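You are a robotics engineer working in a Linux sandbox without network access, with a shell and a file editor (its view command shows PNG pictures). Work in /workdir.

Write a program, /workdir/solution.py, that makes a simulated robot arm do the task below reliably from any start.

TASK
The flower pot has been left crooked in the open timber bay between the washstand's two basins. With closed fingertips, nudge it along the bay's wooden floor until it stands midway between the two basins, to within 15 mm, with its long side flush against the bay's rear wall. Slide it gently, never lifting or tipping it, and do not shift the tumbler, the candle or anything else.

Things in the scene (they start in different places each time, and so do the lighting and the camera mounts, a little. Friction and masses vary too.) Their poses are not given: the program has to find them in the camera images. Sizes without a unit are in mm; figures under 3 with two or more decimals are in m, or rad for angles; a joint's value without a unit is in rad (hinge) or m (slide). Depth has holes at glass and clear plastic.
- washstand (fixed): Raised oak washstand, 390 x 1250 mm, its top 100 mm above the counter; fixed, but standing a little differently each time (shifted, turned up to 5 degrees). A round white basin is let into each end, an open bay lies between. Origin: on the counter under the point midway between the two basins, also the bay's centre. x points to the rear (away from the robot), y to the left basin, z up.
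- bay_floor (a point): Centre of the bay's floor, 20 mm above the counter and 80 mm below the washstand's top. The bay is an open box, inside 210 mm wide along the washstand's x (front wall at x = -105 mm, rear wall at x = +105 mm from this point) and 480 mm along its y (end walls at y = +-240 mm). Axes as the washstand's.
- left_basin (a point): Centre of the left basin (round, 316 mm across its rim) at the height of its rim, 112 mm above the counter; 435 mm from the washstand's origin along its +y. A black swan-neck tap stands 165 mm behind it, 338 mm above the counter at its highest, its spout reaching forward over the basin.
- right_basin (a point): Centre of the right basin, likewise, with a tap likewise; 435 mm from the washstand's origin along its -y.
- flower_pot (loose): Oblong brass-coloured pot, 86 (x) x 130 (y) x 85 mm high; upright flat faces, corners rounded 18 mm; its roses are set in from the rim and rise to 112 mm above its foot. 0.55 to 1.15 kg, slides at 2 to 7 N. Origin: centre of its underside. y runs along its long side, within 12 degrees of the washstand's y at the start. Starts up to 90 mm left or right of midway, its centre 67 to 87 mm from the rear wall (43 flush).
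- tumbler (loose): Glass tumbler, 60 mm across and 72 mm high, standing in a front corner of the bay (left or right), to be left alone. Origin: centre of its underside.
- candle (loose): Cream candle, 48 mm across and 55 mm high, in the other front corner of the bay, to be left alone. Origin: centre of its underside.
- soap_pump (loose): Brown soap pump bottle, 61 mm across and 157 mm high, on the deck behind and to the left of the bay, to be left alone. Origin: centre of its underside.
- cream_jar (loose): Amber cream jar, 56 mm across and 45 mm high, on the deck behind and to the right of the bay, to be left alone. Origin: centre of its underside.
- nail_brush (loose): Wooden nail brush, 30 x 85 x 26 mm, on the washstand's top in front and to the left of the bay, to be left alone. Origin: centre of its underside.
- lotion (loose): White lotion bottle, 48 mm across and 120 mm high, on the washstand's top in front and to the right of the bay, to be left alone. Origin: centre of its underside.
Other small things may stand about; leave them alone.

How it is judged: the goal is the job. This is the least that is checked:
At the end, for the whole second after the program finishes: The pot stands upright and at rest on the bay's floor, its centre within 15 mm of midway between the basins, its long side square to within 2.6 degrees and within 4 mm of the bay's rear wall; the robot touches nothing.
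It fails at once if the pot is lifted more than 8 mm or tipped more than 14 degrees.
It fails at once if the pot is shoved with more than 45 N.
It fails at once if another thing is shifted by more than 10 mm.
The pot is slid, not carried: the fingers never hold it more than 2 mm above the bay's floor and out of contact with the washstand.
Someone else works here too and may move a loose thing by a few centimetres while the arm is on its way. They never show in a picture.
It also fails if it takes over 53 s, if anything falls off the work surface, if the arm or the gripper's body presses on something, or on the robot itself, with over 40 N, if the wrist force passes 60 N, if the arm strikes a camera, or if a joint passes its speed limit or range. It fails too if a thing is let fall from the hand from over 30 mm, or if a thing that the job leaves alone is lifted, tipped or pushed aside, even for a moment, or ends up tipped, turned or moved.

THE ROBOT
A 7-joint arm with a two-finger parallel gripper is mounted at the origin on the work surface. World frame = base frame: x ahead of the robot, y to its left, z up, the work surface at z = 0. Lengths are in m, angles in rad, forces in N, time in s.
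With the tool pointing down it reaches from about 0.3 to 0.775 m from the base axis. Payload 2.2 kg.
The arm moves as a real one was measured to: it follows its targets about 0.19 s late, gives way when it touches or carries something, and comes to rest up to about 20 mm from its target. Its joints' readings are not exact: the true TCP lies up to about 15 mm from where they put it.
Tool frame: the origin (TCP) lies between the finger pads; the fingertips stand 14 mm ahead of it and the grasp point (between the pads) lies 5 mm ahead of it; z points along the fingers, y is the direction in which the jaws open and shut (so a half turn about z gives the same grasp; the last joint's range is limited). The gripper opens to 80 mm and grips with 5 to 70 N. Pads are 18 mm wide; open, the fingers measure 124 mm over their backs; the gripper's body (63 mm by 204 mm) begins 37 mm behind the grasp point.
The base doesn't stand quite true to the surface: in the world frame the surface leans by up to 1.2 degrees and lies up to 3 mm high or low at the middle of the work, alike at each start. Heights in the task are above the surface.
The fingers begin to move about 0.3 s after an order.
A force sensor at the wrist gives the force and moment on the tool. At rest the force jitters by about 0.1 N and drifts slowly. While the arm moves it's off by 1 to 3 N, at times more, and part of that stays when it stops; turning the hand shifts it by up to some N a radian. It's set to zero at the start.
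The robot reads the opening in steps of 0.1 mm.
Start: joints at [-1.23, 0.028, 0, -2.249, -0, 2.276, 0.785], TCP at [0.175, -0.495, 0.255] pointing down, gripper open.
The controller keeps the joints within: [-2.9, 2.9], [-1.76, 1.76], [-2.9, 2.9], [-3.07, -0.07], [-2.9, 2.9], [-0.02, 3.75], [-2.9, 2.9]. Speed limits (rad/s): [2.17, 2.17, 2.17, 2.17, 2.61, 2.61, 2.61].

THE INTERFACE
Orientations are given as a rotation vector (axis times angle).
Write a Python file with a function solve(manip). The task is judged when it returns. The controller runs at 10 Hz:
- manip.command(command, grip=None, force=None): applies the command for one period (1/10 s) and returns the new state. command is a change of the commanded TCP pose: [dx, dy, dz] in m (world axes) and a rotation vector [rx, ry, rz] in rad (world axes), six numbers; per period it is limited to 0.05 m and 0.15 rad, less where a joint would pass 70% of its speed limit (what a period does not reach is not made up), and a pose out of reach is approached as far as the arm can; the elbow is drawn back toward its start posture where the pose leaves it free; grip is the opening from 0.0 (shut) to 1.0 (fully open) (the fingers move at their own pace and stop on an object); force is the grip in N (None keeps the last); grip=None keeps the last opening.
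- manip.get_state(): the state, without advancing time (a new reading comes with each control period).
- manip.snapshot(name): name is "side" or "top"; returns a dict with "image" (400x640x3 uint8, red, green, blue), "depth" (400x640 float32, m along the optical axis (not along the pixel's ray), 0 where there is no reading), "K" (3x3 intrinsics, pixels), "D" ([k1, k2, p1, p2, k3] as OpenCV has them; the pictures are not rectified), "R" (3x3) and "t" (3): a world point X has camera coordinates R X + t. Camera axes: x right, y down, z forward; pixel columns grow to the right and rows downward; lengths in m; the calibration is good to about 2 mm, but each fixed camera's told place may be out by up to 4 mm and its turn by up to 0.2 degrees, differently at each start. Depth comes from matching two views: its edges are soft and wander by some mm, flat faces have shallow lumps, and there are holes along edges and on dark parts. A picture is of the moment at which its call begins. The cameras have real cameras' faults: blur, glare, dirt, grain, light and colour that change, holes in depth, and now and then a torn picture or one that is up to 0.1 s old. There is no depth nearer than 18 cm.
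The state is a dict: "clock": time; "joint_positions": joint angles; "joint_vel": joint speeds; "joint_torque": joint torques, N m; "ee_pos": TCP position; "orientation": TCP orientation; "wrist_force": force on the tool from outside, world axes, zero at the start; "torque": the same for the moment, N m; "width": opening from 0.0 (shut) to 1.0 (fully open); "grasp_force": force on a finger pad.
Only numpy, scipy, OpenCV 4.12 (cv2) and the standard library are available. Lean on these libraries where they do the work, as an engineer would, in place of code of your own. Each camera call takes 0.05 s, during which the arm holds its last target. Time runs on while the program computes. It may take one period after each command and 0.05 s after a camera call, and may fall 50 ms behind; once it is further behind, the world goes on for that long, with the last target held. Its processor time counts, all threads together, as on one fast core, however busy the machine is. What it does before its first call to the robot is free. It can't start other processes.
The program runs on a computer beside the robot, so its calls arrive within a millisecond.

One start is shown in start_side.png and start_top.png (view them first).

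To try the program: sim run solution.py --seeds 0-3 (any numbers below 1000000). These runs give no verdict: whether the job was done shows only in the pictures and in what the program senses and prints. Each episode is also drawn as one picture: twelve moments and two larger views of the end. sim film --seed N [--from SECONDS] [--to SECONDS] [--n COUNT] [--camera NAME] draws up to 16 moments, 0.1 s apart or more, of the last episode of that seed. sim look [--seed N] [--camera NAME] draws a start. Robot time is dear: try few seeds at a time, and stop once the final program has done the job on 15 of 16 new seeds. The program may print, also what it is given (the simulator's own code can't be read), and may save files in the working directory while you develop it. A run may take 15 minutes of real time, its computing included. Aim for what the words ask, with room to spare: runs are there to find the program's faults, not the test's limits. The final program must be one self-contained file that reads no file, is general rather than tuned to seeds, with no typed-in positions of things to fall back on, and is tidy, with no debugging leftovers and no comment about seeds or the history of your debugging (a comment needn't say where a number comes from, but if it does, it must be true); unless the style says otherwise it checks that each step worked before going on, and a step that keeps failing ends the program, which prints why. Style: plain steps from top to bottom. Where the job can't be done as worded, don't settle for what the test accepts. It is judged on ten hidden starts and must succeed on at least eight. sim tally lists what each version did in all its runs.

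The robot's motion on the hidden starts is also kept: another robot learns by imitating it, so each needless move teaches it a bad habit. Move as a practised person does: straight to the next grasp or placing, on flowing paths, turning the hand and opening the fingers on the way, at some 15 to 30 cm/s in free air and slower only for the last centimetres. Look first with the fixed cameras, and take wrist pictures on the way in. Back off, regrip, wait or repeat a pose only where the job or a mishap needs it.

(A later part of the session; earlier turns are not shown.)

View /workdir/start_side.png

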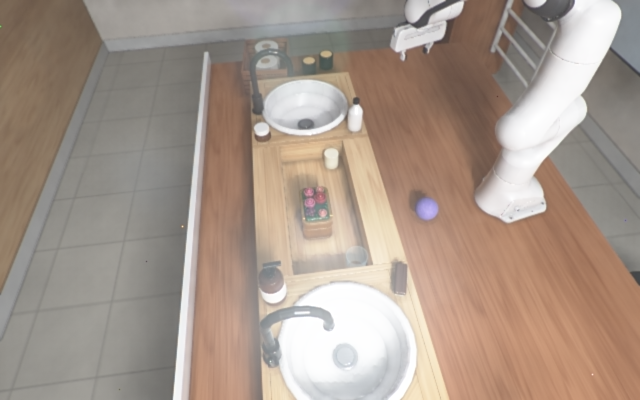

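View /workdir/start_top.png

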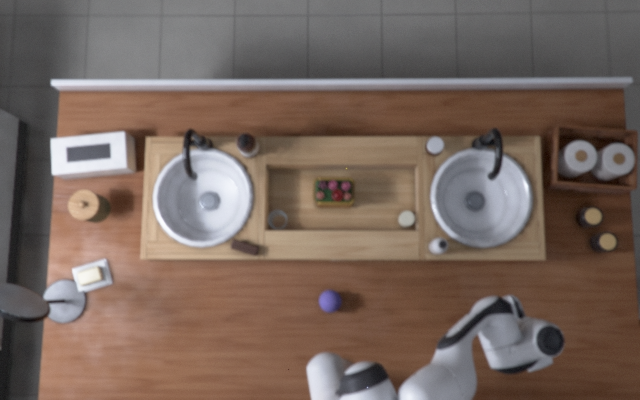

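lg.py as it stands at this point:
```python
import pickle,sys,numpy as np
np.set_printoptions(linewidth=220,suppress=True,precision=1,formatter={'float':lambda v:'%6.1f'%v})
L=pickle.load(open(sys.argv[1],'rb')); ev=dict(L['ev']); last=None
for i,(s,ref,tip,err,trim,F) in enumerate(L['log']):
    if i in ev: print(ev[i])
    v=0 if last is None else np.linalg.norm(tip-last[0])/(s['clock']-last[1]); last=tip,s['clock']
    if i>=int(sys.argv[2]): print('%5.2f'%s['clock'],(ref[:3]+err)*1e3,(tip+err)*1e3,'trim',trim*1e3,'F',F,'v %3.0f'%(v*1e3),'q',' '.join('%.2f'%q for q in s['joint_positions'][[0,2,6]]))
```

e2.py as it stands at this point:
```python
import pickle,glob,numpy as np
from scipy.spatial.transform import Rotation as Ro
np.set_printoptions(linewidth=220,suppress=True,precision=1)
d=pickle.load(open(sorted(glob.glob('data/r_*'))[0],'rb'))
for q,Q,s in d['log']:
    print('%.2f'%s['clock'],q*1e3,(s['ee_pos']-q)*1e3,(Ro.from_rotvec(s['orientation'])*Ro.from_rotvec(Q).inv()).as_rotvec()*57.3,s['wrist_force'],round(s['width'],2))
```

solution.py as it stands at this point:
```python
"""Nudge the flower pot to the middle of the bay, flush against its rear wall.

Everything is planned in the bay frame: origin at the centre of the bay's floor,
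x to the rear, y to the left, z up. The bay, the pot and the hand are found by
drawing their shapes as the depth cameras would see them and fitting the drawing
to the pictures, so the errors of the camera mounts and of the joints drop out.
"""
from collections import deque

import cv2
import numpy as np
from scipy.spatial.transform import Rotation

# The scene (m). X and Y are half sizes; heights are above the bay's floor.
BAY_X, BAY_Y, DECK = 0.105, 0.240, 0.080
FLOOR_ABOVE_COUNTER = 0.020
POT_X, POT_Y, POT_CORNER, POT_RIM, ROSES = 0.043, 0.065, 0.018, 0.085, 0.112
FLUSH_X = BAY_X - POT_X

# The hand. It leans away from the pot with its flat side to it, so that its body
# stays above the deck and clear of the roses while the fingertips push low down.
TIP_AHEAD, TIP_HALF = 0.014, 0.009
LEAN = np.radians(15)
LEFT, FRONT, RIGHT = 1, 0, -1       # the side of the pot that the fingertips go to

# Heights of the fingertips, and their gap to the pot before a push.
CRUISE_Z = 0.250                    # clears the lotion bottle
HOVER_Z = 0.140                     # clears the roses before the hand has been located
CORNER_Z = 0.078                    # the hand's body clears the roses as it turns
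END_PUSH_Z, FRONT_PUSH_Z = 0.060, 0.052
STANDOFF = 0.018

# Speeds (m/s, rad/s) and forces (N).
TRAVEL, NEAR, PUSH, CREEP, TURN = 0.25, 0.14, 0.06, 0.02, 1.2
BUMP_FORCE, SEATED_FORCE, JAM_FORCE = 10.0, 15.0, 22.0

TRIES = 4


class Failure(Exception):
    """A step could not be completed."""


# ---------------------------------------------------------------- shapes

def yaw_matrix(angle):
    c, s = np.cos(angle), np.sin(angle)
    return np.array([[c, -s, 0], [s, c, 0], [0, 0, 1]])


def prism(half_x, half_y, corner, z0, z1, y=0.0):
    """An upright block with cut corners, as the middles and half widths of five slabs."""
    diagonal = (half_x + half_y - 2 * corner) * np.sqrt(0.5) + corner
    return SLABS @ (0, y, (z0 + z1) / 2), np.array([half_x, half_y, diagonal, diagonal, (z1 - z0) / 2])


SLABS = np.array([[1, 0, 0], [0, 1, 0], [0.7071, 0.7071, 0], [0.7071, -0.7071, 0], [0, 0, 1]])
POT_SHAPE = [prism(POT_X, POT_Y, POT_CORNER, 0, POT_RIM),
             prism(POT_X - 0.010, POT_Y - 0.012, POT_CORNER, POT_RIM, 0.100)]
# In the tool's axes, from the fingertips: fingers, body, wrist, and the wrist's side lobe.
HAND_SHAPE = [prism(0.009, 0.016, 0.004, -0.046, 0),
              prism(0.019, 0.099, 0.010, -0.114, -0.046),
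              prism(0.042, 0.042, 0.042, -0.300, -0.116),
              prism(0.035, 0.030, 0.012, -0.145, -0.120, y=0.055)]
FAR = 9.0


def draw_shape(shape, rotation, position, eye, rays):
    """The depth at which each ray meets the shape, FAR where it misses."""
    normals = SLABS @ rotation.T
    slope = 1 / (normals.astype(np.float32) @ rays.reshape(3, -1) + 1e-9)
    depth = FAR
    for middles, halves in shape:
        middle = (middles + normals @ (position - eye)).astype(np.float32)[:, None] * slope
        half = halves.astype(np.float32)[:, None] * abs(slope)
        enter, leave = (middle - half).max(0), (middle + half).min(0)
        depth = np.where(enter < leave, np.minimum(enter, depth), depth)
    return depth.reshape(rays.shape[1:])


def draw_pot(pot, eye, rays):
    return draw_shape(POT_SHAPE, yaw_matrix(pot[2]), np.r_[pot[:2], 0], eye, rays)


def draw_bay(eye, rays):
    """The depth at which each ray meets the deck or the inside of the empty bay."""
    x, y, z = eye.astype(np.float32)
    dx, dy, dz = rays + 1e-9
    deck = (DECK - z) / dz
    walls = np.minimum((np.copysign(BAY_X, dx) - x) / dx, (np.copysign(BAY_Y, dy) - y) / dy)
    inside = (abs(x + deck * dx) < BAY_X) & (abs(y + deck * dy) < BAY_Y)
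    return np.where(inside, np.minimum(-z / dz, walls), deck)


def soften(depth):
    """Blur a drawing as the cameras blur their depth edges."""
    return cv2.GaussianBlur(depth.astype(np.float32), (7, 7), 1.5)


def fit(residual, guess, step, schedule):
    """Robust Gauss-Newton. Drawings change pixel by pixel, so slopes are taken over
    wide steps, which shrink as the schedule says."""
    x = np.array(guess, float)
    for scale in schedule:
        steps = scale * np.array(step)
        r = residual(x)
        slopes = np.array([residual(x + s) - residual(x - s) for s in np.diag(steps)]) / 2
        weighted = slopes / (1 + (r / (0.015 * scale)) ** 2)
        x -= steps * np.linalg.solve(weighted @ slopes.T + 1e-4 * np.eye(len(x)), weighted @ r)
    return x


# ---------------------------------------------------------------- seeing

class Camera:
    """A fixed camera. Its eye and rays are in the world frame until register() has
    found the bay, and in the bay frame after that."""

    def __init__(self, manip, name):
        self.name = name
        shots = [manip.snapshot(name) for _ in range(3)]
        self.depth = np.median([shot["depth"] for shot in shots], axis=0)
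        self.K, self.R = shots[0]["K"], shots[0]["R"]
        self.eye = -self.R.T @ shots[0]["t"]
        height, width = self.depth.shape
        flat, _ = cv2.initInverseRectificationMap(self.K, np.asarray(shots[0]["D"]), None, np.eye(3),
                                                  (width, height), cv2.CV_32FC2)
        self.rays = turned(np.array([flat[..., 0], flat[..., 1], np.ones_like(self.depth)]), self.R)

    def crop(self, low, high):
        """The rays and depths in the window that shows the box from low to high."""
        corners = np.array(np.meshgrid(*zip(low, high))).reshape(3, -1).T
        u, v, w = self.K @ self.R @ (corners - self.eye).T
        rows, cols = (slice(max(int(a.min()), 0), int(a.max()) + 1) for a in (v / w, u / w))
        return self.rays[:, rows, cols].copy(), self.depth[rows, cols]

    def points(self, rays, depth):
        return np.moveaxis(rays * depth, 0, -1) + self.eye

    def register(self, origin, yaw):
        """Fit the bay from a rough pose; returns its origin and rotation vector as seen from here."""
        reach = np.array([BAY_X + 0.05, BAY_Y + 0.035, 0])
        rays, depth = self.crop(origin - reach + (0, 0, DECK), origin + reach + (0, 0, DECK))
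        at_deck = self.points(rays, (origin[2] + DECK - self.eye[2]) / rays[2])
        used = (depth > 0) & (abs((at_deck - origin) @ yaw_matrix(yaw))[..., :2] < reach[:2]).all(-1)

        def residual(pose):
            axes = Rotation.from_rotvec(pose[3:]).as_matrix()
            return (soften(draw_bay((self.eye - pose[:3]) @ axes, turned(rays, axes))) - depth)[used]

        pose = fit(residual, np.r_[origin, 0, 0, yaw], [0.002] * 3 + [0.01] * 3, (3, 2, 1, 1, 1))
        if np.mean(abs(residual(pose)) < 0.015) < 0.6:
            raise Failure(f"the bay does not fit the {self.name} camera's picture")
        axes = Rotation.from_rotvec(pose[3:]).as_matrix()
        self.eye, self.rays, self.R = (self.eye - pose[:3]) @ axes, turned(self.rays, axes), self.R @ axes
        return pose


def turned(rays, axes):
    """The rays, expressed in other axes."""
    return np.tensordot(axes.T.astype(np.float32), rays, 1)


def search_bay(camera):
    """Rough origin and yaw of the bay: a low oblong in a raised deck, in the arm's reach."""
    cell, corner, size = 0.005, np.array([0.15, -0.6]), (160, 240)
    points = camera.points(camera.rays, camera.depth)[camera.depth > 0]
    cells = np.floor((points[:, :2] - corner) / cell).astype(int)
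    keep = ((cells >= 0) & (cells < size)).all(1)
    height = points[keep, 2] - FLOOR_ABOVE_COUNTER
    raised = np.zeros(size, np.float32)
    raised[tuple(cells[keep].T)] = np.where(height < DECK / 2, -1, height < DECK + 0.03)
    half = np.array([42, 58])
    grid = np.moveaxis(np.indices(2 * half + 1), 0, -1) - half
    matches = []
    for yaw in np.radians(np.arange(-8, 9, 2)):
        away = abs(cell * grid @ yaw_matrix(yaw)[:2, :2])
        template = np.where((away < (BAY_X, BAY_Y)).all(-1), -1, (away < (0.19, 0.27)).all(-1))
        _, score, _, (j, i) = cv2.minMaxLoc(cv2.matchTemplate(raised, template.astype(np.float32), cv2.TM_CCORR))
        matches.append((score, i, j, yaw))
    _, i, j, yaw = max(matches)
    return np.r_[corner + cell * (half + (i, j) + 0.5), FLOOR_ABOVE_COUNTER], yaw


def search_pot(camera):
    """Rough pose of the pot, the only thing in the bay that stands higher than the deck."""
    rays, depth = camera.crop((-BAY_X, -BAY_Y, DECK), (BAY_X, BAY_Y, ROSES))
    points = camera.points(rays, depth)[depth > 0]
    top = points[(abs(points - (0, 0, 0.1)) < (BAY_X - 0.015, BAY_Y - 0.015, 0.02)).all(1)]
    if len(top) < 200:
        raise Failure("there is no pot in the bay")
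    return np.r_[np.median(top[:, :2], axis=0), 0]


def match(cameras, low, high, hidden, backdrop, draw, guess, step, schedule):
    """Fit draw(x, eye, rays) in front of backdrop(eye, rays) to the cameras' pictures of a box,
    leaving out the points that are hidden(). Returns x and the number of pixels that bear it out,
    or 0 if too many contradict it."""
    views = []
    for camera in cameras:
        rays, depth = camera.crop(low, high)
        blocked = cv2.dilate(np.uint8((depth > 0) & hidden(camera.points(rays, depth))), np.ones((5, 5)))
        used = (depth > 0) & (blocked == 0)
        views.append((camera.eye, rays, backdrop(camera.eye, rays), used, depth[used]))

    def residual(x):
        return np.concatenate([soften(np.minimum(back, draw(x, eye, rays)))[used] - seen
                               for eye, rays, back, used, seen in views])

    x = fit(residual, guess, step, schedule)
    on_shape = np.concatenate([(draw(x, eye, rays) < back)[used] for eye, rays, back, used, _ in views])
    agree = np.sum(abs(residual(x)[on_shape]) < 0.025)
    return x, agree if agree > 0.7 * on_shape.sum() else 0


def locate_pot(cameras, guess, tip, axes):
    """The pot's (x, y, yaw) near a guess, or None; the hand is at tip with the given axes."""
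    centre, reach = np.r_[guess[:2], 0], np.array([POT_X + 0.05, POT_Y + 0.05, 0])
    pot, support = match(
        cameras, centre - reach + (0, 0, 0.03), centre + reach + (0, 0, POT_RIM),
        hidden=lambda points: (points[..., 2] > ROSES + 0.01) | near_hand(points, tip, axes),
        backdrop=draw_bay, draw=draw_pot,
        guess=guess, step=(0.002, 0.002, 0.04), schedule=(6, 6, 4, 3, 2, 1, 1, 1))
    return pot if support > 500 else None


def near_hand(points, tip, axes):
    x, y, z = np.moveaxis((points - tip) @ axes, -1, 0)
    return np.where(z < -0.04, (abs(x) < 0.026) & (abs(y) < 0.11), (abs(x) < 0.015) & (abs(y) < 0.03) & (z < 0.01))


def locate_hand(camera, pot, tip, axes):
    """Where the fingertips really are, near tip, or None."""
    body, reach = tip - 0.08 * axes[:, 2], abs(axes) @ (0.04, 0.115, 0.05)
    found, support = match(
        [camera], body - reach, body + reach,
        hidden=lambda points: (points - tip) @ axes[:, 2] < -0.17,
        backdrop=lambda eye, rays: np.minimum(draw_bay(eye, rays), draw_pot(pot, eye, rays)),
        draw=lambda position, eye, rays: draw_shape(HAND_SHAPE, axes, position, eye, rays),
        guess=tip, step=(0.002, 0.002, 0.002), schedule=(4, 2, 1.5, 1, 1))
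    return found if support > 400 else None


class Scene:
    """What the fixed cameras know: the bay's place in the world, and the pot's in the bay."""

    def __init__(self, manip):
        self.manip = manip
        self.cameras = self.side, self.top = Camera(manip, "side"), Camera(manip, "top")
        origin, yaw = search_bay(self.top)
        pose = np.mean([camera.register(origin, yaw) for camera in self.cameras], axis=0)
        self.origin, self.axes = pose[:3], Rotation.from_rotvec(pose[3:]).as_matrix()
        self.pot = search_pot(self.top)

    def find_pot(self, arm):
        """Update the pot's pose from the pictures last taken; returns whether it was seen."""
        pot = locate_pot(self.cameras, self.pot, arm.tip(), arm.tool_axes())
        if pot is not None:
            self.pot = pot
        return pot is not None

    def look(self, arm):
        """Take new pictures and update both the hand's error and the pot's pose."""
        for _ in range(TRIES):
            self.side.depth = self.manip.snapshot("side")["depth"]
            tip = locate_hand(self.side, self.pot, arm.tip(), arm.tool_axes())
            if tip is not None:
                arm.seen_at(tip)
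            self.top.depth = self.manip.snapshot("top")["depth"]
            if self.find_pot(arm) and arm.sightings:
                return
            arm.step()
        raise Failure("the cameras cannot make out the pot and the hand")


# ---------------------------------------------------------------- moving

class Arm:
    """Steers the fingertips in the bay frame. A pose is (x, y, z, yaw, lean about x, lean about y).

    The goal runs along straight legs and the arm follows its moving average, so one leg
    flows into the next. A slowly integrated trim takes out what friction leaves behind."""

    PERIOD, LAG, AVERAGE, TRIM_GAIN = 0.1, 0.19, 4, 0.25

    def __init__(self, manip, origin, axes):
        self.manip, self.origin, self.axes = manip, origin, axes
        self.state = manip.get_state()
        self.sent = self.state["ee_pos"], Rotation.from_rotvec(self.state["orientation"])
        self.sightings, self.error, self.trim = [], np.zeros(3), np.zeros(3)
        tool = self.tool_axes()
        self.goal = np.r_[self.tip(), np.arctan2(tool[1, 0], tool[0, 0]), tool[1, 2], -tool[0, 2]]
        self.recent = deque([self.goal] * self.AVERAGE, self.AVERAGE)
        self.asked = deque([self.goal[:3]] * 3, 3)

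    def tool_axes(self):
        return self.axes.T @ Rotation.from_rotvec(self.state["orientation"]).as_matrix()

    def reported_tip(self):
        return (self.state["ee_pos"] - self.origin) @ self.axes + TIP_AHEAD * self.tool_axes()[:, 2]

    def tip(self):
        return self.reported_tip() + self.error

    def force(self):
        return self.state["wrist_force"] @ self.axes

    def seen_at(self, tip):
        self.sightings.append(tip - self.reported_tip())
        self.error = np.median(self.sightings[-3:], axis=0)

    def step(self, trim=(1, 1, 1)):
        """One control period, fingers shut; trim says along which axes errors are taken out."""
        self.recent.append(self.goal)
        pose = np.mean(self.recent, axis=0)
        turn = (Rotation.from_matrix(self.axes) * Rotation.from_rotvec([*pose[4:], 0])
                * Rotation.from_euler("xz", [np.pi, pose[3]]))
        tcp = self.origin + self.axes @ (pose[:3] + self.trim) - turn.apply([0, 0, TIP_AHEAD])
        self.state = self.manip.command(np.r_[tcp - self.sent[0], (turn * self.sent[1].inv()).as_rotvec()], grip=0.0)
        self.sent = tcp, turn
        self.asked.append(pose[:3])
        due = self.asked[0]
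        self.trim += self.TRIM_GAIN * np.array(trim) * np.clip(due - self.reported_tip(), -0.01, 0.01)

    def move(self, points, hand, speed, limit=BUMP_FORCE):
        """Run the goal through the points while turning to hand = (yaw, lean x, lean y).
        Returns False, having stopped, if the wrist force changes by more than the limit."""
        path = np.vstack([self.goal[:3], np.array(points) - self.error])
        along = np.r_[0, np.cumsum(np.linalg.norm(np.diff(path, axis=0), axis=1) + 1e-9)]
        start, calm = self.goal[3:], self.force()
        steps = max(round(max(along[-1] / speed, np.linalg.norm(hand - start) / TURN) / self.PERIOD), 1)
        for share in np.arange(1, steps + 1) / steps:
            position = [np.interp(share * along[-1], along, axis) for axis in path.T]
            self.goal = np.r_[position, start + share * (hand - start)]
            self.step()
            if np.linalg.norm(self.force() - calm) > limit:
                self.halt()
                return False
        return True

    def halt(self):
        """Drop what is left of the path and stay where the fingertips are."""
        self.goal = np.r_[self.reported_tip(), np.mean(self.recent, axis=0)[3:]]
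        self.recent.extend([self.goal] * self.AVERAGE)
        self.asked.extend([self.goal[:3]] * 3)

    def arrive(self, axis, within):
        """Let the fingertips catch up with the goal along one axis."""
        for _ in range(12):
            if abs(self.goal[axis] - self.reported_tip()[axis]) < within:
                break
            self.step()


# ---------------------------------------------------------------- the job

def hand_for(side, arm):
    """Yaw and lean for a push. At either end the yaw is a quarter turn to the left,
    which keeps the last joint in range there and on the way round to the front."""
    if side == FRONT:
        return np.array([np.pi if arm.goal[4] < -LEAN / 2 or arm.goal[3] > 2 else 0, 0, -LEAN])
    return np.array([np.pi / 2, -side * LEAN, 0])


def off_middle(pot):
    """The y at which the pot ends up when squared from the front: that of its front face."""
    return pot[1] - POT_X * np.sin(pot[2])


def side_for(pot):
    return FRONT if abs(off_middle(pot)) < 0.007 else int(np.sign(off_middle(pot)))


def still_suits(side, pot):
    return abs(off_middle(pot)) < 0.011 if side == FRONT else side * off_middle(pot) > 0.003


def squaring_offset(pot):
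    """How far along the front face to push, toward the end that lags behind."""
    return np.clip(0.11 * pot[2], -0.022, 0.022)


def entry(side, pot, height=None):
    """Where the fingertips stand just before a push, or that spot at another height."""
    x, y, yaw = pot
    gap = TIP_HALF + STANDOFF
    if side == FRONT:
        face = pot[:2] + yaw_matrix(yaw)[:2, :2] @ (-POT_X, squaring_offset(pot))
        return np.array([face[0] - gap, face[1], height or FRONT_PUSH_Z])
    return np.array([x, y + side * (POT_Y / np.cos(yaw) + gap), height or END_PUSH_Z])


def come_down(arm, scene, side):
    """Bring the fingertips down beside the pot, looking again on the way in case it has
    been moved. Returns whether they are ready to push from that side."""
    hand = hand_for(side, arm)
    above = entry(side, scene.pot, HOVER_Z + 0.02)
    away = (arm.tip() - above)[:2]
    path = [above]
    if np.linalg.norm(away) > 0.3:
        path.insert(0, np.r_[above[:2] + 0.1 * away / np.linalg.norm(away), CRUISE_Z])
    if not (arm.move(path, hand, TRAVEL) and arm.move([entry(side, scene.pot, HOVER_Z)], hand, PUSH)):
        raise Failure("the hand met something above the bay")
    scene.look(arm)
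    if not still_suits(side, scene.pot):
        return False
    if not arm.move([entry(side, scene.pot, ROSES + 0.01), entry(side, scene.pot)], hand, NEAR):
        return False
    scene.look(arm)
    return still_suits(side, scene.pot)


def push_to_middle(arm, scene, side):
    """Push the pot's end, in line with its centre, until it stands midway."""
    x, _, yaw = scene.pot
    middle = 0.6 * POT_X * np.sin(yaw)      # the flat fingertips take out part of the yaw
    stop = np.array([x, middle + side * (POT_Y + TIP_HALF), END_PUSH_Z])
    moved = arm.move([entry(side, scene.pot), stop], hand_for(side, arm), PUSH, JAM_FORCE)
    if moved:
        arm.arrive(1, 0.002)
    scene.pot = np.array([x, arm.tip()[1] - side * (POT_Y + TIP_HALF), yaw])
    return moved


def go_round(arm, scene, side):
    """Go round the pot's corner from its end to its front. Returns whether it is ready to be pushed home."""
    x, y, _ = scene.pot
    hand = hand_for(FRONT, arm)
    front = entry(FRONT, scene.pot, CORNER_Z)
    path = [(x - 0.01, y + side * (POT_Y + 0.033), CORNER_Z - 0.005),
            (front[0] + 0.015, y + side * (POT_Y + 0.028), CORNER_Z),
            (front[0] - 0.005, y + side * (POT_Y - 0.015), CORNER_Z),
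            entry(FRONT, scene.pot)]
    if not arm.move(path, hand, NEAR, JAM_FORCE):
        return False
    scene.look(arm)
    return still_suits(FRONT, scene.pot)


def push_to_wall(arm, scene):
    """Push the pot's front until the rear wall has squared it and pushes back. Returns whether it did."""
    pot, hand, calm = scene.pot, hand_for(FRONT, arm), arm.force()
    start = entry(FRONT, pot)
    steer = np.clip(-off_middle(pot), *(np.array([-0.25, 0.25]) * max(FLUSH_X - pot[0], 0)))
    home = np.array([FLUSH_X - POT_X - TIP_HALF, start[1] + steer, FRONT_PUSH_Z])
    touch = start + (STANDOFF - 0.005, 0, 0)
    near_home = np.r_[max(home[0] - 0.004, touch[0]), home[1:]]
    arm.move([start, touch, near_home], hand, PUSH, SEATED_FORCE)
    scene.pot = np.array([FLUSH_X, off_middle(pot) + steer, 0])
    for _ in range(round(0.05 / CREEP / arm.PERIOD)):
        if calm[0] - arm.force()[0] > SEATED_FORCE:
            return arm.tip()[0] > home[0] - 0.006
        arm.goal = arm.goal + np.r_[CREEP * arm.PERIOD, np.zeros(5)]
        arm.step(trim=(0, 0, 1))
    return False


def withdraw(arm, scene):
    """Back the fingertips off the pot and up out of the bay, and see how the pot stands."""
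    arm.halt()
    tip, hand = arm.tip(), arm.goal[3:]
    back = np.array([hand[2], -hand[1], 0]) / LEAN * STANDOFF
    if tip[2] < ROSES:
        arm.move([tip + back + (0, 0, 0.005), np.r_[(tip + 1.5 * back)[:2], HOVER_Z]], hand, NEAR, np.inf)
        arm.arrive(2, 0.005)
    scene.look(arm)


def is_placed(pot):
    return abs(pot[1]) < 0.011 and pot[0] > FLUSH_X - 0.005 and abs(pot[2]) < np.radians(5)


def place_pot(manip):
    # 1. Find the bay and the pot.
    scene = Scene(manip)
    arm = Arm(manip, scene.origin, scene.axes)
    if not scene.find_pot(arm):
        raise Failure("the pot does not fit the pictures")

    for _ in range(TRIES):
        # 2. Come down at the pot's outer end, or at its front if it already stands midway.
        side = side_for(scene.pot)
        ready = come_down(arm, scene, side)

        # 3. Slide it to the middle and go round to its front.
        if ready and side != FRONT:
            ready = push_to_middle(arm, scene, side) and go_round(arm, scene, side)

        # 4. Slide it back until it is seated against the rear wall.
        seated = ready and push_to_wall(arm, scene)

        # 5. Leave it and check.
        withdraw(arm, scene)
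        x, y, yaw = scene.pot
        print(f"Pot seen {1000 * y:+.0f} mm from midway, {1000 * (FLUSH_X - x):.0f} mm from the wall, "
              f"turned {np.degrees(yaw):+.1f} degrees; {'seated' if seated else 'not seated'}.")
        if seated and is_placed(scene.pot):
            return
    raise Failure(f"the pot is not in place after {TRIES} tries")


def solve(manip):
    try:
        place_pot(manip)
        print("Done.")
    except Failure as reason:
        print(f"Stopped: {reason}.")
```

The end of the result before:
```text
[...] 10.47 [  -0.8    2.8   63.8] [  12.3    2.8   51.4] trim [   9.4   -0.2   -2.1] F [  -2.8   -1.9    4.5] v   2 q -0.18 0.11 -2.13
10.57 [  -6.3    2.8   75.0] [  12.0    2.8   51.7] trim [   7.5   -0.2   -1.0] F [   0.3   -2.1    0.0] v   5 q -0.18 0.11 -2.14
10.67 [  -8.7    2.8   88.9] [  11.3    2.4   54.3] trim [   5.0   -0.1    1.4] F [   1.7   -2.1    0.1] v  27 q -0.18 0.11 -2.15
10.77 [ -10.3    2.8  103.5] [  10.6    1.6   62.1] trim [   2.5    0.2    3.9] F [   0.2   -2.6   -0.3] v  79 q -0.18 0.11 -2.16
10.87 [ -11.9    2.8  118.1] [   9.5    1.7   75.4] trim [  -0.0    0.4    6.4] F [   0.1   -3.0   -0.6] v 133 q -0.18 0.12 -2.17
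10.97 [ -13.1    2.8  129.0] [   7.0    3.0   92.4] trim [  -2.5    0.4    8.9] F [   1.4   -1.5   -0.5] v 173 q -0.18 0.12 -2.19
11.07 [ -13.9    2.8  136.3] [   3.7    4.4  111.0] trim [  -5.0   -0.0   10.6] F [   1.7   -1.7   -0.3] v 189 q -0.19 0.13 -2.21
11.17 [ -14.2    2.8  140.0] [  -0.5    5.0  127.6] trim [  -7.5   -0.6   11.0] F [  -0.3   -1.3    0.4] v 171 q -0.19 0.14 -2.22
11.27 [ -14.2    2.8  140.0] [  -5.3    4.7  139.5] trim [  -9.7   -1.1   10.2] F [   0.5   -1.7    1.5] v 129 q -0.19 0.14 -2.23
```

```bash
cd /workdir; python3 - <<'E'
s=open('solution.py').read()
def rep(a,b):
    global s
    assert s.count(a)==1,a
    s=s.replace(a,b)
rep('''    flows into the next. A slowly integrated trim takes out what friction leaves behind."""

    PERIOD, LAG, AVERAGE, TRIM_GAIN = 0.1, 0.19, 4, 0.25
''','''    flows into the next. The target leads a little in the direction of travel to overcome
    the joints' friction, and feedback on the tracking error takes out the rest."""

    PERIOD, LAG, AVERAGE = 0.1, 0.19, 4
    FRICTION = np.array([0.005, 0.002, 0.003])
    GAIN, TRIM_GAIN = 0.5, 0.2
''')
rep('''        self.recent = deque([self.goal] * self.AVERAGE, self.AVERAGE)
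        self.asked = deque([self.goal[:3]] * 3, 3)
''','''        self.recent = deque([self.goal], self.AVERAGE)
        self.halt()
''')
a=s.index("    def step(self"); b=s.index("    def move(self")
s=s[:a]+'''    def step(self, feedback=(1, 1, 1)):
        """One control period, fingers shut; feedback says along which axes errors are taken out."""
        before = np.mean(self.recent, axis=0)[:3]
        self.recent.append(self.goal)
        pose = np.mean(self.recent, axis=0)
        self.trim += self.TRIM_GAIN * self.behind * feedback
        lead = self.FRICTION * np.tanh((pose[:3] - before) / 0.002)
        target = pose[:3] + lead + self.trim + self.GAIN * self.behind * feedback

        turn = (Rotation.from_matrix(self.axes) * Rotation.from_rotvec([*pose[4:], 0])
                * Rotation.from_euler("xz", [np.pi, pose[3]]))
        tcp = self.origin + self.axes @ target - turn.apply([0, 0, TIP_AHEAD])
        self.state = self.manip.command(np.r_[tcp - self.sent[0], (turn * self.sent[1].inv()).as_rotvec()], grip=0.0)
        self.sent = tcp, turn

        now = self.state["clock"]
        self.asked.extend([np.r_[now - self.PERIOD + 1e-3, before], np.r_[now, pose[:3]]])
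        times, *track = np.transpose(self.asked)
        due = [np.interp(now - self.LAG, times, axis) for axis in track]
        self.behind = np.clip(due - self.reported_tip(), -0.01, 0.01)

'''+s[b:]
rep('''        self.asked.extend([self.goal[:3]] * 3)
''','''        self.asked, self.behind = deque(maxlen=8), np.zeros(3)
        self.trim[:2] = 0
''')
rep("Drop what is left of the path and stay where the fingertips are.","Drop what is left of the path, stop pushing and stay where the fingertips are.")
rep("arm.step(trim=(0, 0, 1))","arm.step(feedback=(0, 0, 1))")
rep("above = entry(side, scene.pot, HOVER_Z + 0.02)","above = entry(side, scene.pot, HOVER_Z + 0.03)")
rep("0.25, 0.14, 0.06, 0.02, 1.2","0.25, 0.14, 0.06, 0.025, 1.2")
rep("arm.move([start, touch, near_home], hand, PUSH, SEATED_FORCE)","arm.move([start, touch, near_home], hand, 0.75 * PUSH, SEATED_FORCE)")
rep('''        arm.move([tip + back + (0, 0, 0.005), np.r_[(tip + 1.5 * back)[:2], HOVER_Z]], hand, NEAR, np.inf)
        arm.arrive(2, 0.005)
''','''        arm.move([tip + back], hand, PUSH, np.inf)
        arm.move([np.r_[(tip + 2 * back)[:2], HOVER_Z]], hand, NEAR, np.inf)
        arm.arrive(2, 0.003)
''')
open('solution.py','w').write(s)
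s=open('lg.py').read()
s=s.replace("'trim',trim*1e3,","'trim',trim*1e3,'yawerr %.0f'%((np.degrees(np.arctan2(*Ro.from_rotvec(s['orientation']).as_matrix()[1::-1,0])-ref[3])+180)%360-180),").replace("np.set_p","from scipy.spatial.transform import Rotation as Ro\nnp.set_p")
open('lg.py','w').write(s)
E
sh mkdev.sh; sim run dev.py --seeds 2-7
```

```text
seed 2: ran (13.12 s, 0.12 s of it while the program computed)
  peaks (forces smoothed over 0.04 s; joint_speed as a share of its limit): {'wrist_N': 21.42, 'joint_speed': 0.55}
  printed:
    start pot [ 29.9  40.8 -10.5] t 0.4167
      3.9 look pot [ 29.   42.6 -11.9] tip [ 30.  137.6 148.9] sight [ 1.5  4.7 -3.2]
      4.6 look pot [28.4 40.8 -9.4] tip [ 29.9 136.  109.4] sight [ 1.7  4.1 -0.5]
    4.6 come_down (1,) True tip [ 29.9 136.  109.4] F [-0.2 -0.4  1.7]
    6.2 push_to_middle (1,) True tip [29.4 70.5 58.9] F [-0.1  2.   0.6]
      7.6 look pot [35.4 -4.1 -1.6] tip [-50.   24.9  72.8] sight [ 1.5  3.2 -0.9]
    7.6 go_round (1,) True tip [-50.   24.9  72.8] F [-0.4 -0.8  1.2]
    10.1 push_to_wall () True tip [13.  -3.4 53.1] F [-15.9  -1.7  13.2]
      11.4 look pot [61.9  1.3  0.1] tip [-23.2  -4.9 141.9] sight [0.3 3.6 1.9]
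    11.4 withdraw () None tip [-23.2  -4.9 141.9] F [-0.2 -0.1  1.1]
    Pot seen +1 mm from midway, 0 mm from the wall, turned +0.1 degrees; seated.
    Done.
    data/d_1799219016011.pkl
seed 3: ran (9.38 s, 0.08 s of it while the program computed)
  peaks (forces smoothed over 0.04 s; joint_speed as a share of its limit): {'wrist_N': 21.49, 'joint_speed': 0.29}
  printed:
    start pot [ 20.  -12.5  -7.8] t 0.3833
      3.2 look pot [ 20.  -13.4  -7.3] tip [-64.2 -22.4 153.1] sight [-5.4 -0.5 -0.8]
      3.9 look pot [ 19.7 -12.1  -6.6] tip [-55.8 -23.  105.6] sight [-5.7 -1.1 -2. ]
    3.9 come_down (0,) True tip [-55.8 -23.  105.6] F [-0.5  0.5  0.2]
    6.4 push_to_wall () True tip [ 12.2 -14.1  51.9] F [-16.8   0.1  12.3]
      7.7 look pot [61.3 -4.1 -0.3] tip [-23.8 -13.5 142.8] sight [-5.8  2.   3.6]
    7.7 withdraw () None tip [-23.8 -13.5 142.8] F [-1.2 -0.3  0.5]
    Pot seen -4 mm from midway, 1 mm from the wall, turned -0.3 degrees; seated.
    Done.
    data/d_1799219008870.pkl
seed 4: ran (12.12 s, 0.12 s of it while the program computed)
  peaks (forces smoothed over 0.04 s; joint_speed as a share of its limit): {'wrist_N': 19.97, 'joint_speed': 0.62}
  printed:
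    start pot [ 28.9 -21.8  -7.7] t 0.425
      3.2 look pot [ 29.7 -21.7  -7.5] tip [  22.5 -113.5  152.3] sight [-4.8  1.2 -1.8]
      3.9 look pot [ 28.8 -21.2  -7.2] tip [  27.7 -113.6  106.4] sight [-5.   1.8 -4.6]
    3.9 come_down (-1,) True tip [  27.7 -113.6  106.4] F [ 1.3  0.5 -0.2]
    5.2 push_to_middle (-1,) True tip [ 33.5 -78.8  59.9] F [ 2.5 -0.9  0.9]
      6.5 look pot [28.1 -1.1 -1.4] tip [-48.2 -50.8  72.6] sight [-7.2 -1.3 -2.5]
    6.5 go_round (-1,) True tip [-48.2 -50.8  72.6] F [ 1.5  0.1 -0.6]
    9.1 push_to_wall () True tip [15.  -5.  52.7] F [-14.1  -0.8  12.6]
      10.4 look pot [60.9 -0.6  0.4] tip [-23.2  -5.7 141.7] sight [-7.9  0.6  2.3]
    10.4 withdraw () None tip [-23.2  -5.7 141.7] F [0.2 0.2 0.4]
    Pot seen -1 mm from midway, 1 mm from the wall, turned +0.4 degrees; seated.
    Done.
    data/d_1799219011724.pkl
seed 5: ran (12.42 s, 0.12 s of it while the program computed)
  peaks (forces smoothed over 0.04 s; joint_speed as a share of its limit): {'wrist_N': 21.71, 'joint_speed': 0.64}
  printed:
    start pot [ 18.9 -20.1 -10.9] t 0.425
      3.3 look pot [ 18.  -19.8 -11.9] tip [  12.4 -106.6  152.3] sight [-4.7  7.1 -1.9]
      4.0 look pot [ 19.1 -19.9 -10.8] tip [  15.3 -113.1  107.4] sight [-5.7  7.8 -3.4]
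    4.0 come_down (-1,) True tip [  15.3 -113.1  107.4] F [ 1.7 -1.6  0.4]
    5.3 push_to_middle (-1,) True tip [ 23.1 -80.7  60.1] F [ 1.6 -2.7  0.7]
      6.6 look pot [16.9 -5.8 -6.6] tip [-59.7 -55.2  72.9] sight [-6.7  5.6  1.8]
    6.6 go_round (-1,) True tip [-59.7 -55.2  72.9] F [ 0.4  0.3 -0.5]
    9.4 push_to_wall () True tip [ 12.9 -10.5  52.3] F [-16.4   0.5  11.3]
      10.7 look pot [60.6  3.4 -0.5] tip [-23.1 -11.9 145.5] sight [-5.2  6.2  2.4]
    10.7 withdraw () None tip [-23.1 -11.9 145.5] F [-0.1 -0.3  0.6]
    Pot seen +3 mm from midway, 1 mm from the wall, turned -0.5 degrees; seated.
    Done.
    data/d_1799219014707.pkl
seed 6: ran (12.55 s, 0.05 s of it while the program computed)
  peaks (forces smoothed over 0.04 s; joint_speed as a share of its limit): {'wrist_N': 22.49, 'joint_speed': 0.58}
  printed:
    start pot [38.2 24.6 -4. ] t 0.35
      3.9 look pot [39.  23.9 -3.2] tip [ 31.2 120.3 152.4] sight [-5.5  4.6  0.1]
      4.5 look pot [39.3 25.8 -2.8] tip [ 35.3 115.1 109.7] sight [-7.   4.2  1.3]
    4.5 come_down (1,) True tip [ 35.3 115.1 109.7] F [-1.8 -1.2  0.5]
    6.0 push_to_middle (1,) True tip [44.1 72.7 56.9] F [-0.4  1.   2.3]
      7.2 look pot [38.6 -1.3 -1.3] tip [-37.   34.4  71.9] sight [-4.7  2.6  2.4]
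    7.2 go_round (1,) True tip [-37.   34.4  71.9] F [-0.9 -1.3 -1.1]
    9.6 push_to_wall () True tip [13.3 -2.  52.7] F [-16.8  -2.2  14. ]
      10.8 look pot [62.5 -1.2 -1.6] tip [-24.3  -4.5 141.8] sight [-6.8  2.7  1.9]
    10.8 withdraw () None tip [-24.3  -4.5 141.8] F [ 0.3 -1.6  1.3]
    Pot seen -1 mm from midway, -0 mm from the wall, turned -1.6 degrees; seated.
    Done.
    data/d_1799219044394.pkl
seed 7: ran (14.37 s, 0.07 s of it while the program computed)
  peaks (forces smoothed over 0.04 s; joint_speed as a share of its limit): {'wrist_N': 23.22, 'joint_speed': 0.51}
  printed:
    start pot [23.9 67.2  6.9] t 0.3667
      4.2 look pot [24.8 68.7  7.9] tip [ 19.  161.3 148.6] sight [-4.6  2.3 -3. ]
      4.9 look pot [24.4 69.   9.7] tip [ 21.7 159.2 107.4] sight [-6.   3.  -1.5]
    4.9 come_down (1,) True tip [ 21.7 159.2 107.4] F [-1.4 -0.3 -0.5]
    6.9 push_to_middle (1,) True tip [24.7 78.8 58.4] F [-0.8  0.8 -1. ]
      8.2 look pot [10.9  7.3 -1. ] tip [-52.   49.1  73.9] sight [-3.7  2.3  0.5]
    8.2 go_round (1,) True tip [-52.   49.1  73.9] F [-2.3 -0.4 -0.9]
    11.4 push_to_wall () True tip [12.4  0.3 51.9] F [-18.6  -1.9  13. ]
      12.7 look pot [61.8  4.4 -1.4] tip [-24.8   0.7 143.3] sight [-5.7  2.   0.4]
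    12.7 withdraw () None tip [-24.8   0.7 143.3] F [-0.7 -0.3  0.2]
    Pot seen +4 mm from midway, 0 mm from the wall, turned -1.4 degrees; seated.
    Done.
    data/d_1799219049622.pkl
seed 2 drawn, picture: /workdir/pics/film_16_2.png
seed 3 drawn, picture: /workdir/pics/film_16_3.png
seed 4 drawn, picture: /workdir/pics/film_16_4.png
seed 5 drawn, picture: /workdir/pics/film_16_5.png
seed 6 drawn, picture: /workdir/pics/film_16_6.png
seed 7 drawn, picture: /workdir/pics/film_16_7.png
6 run
```

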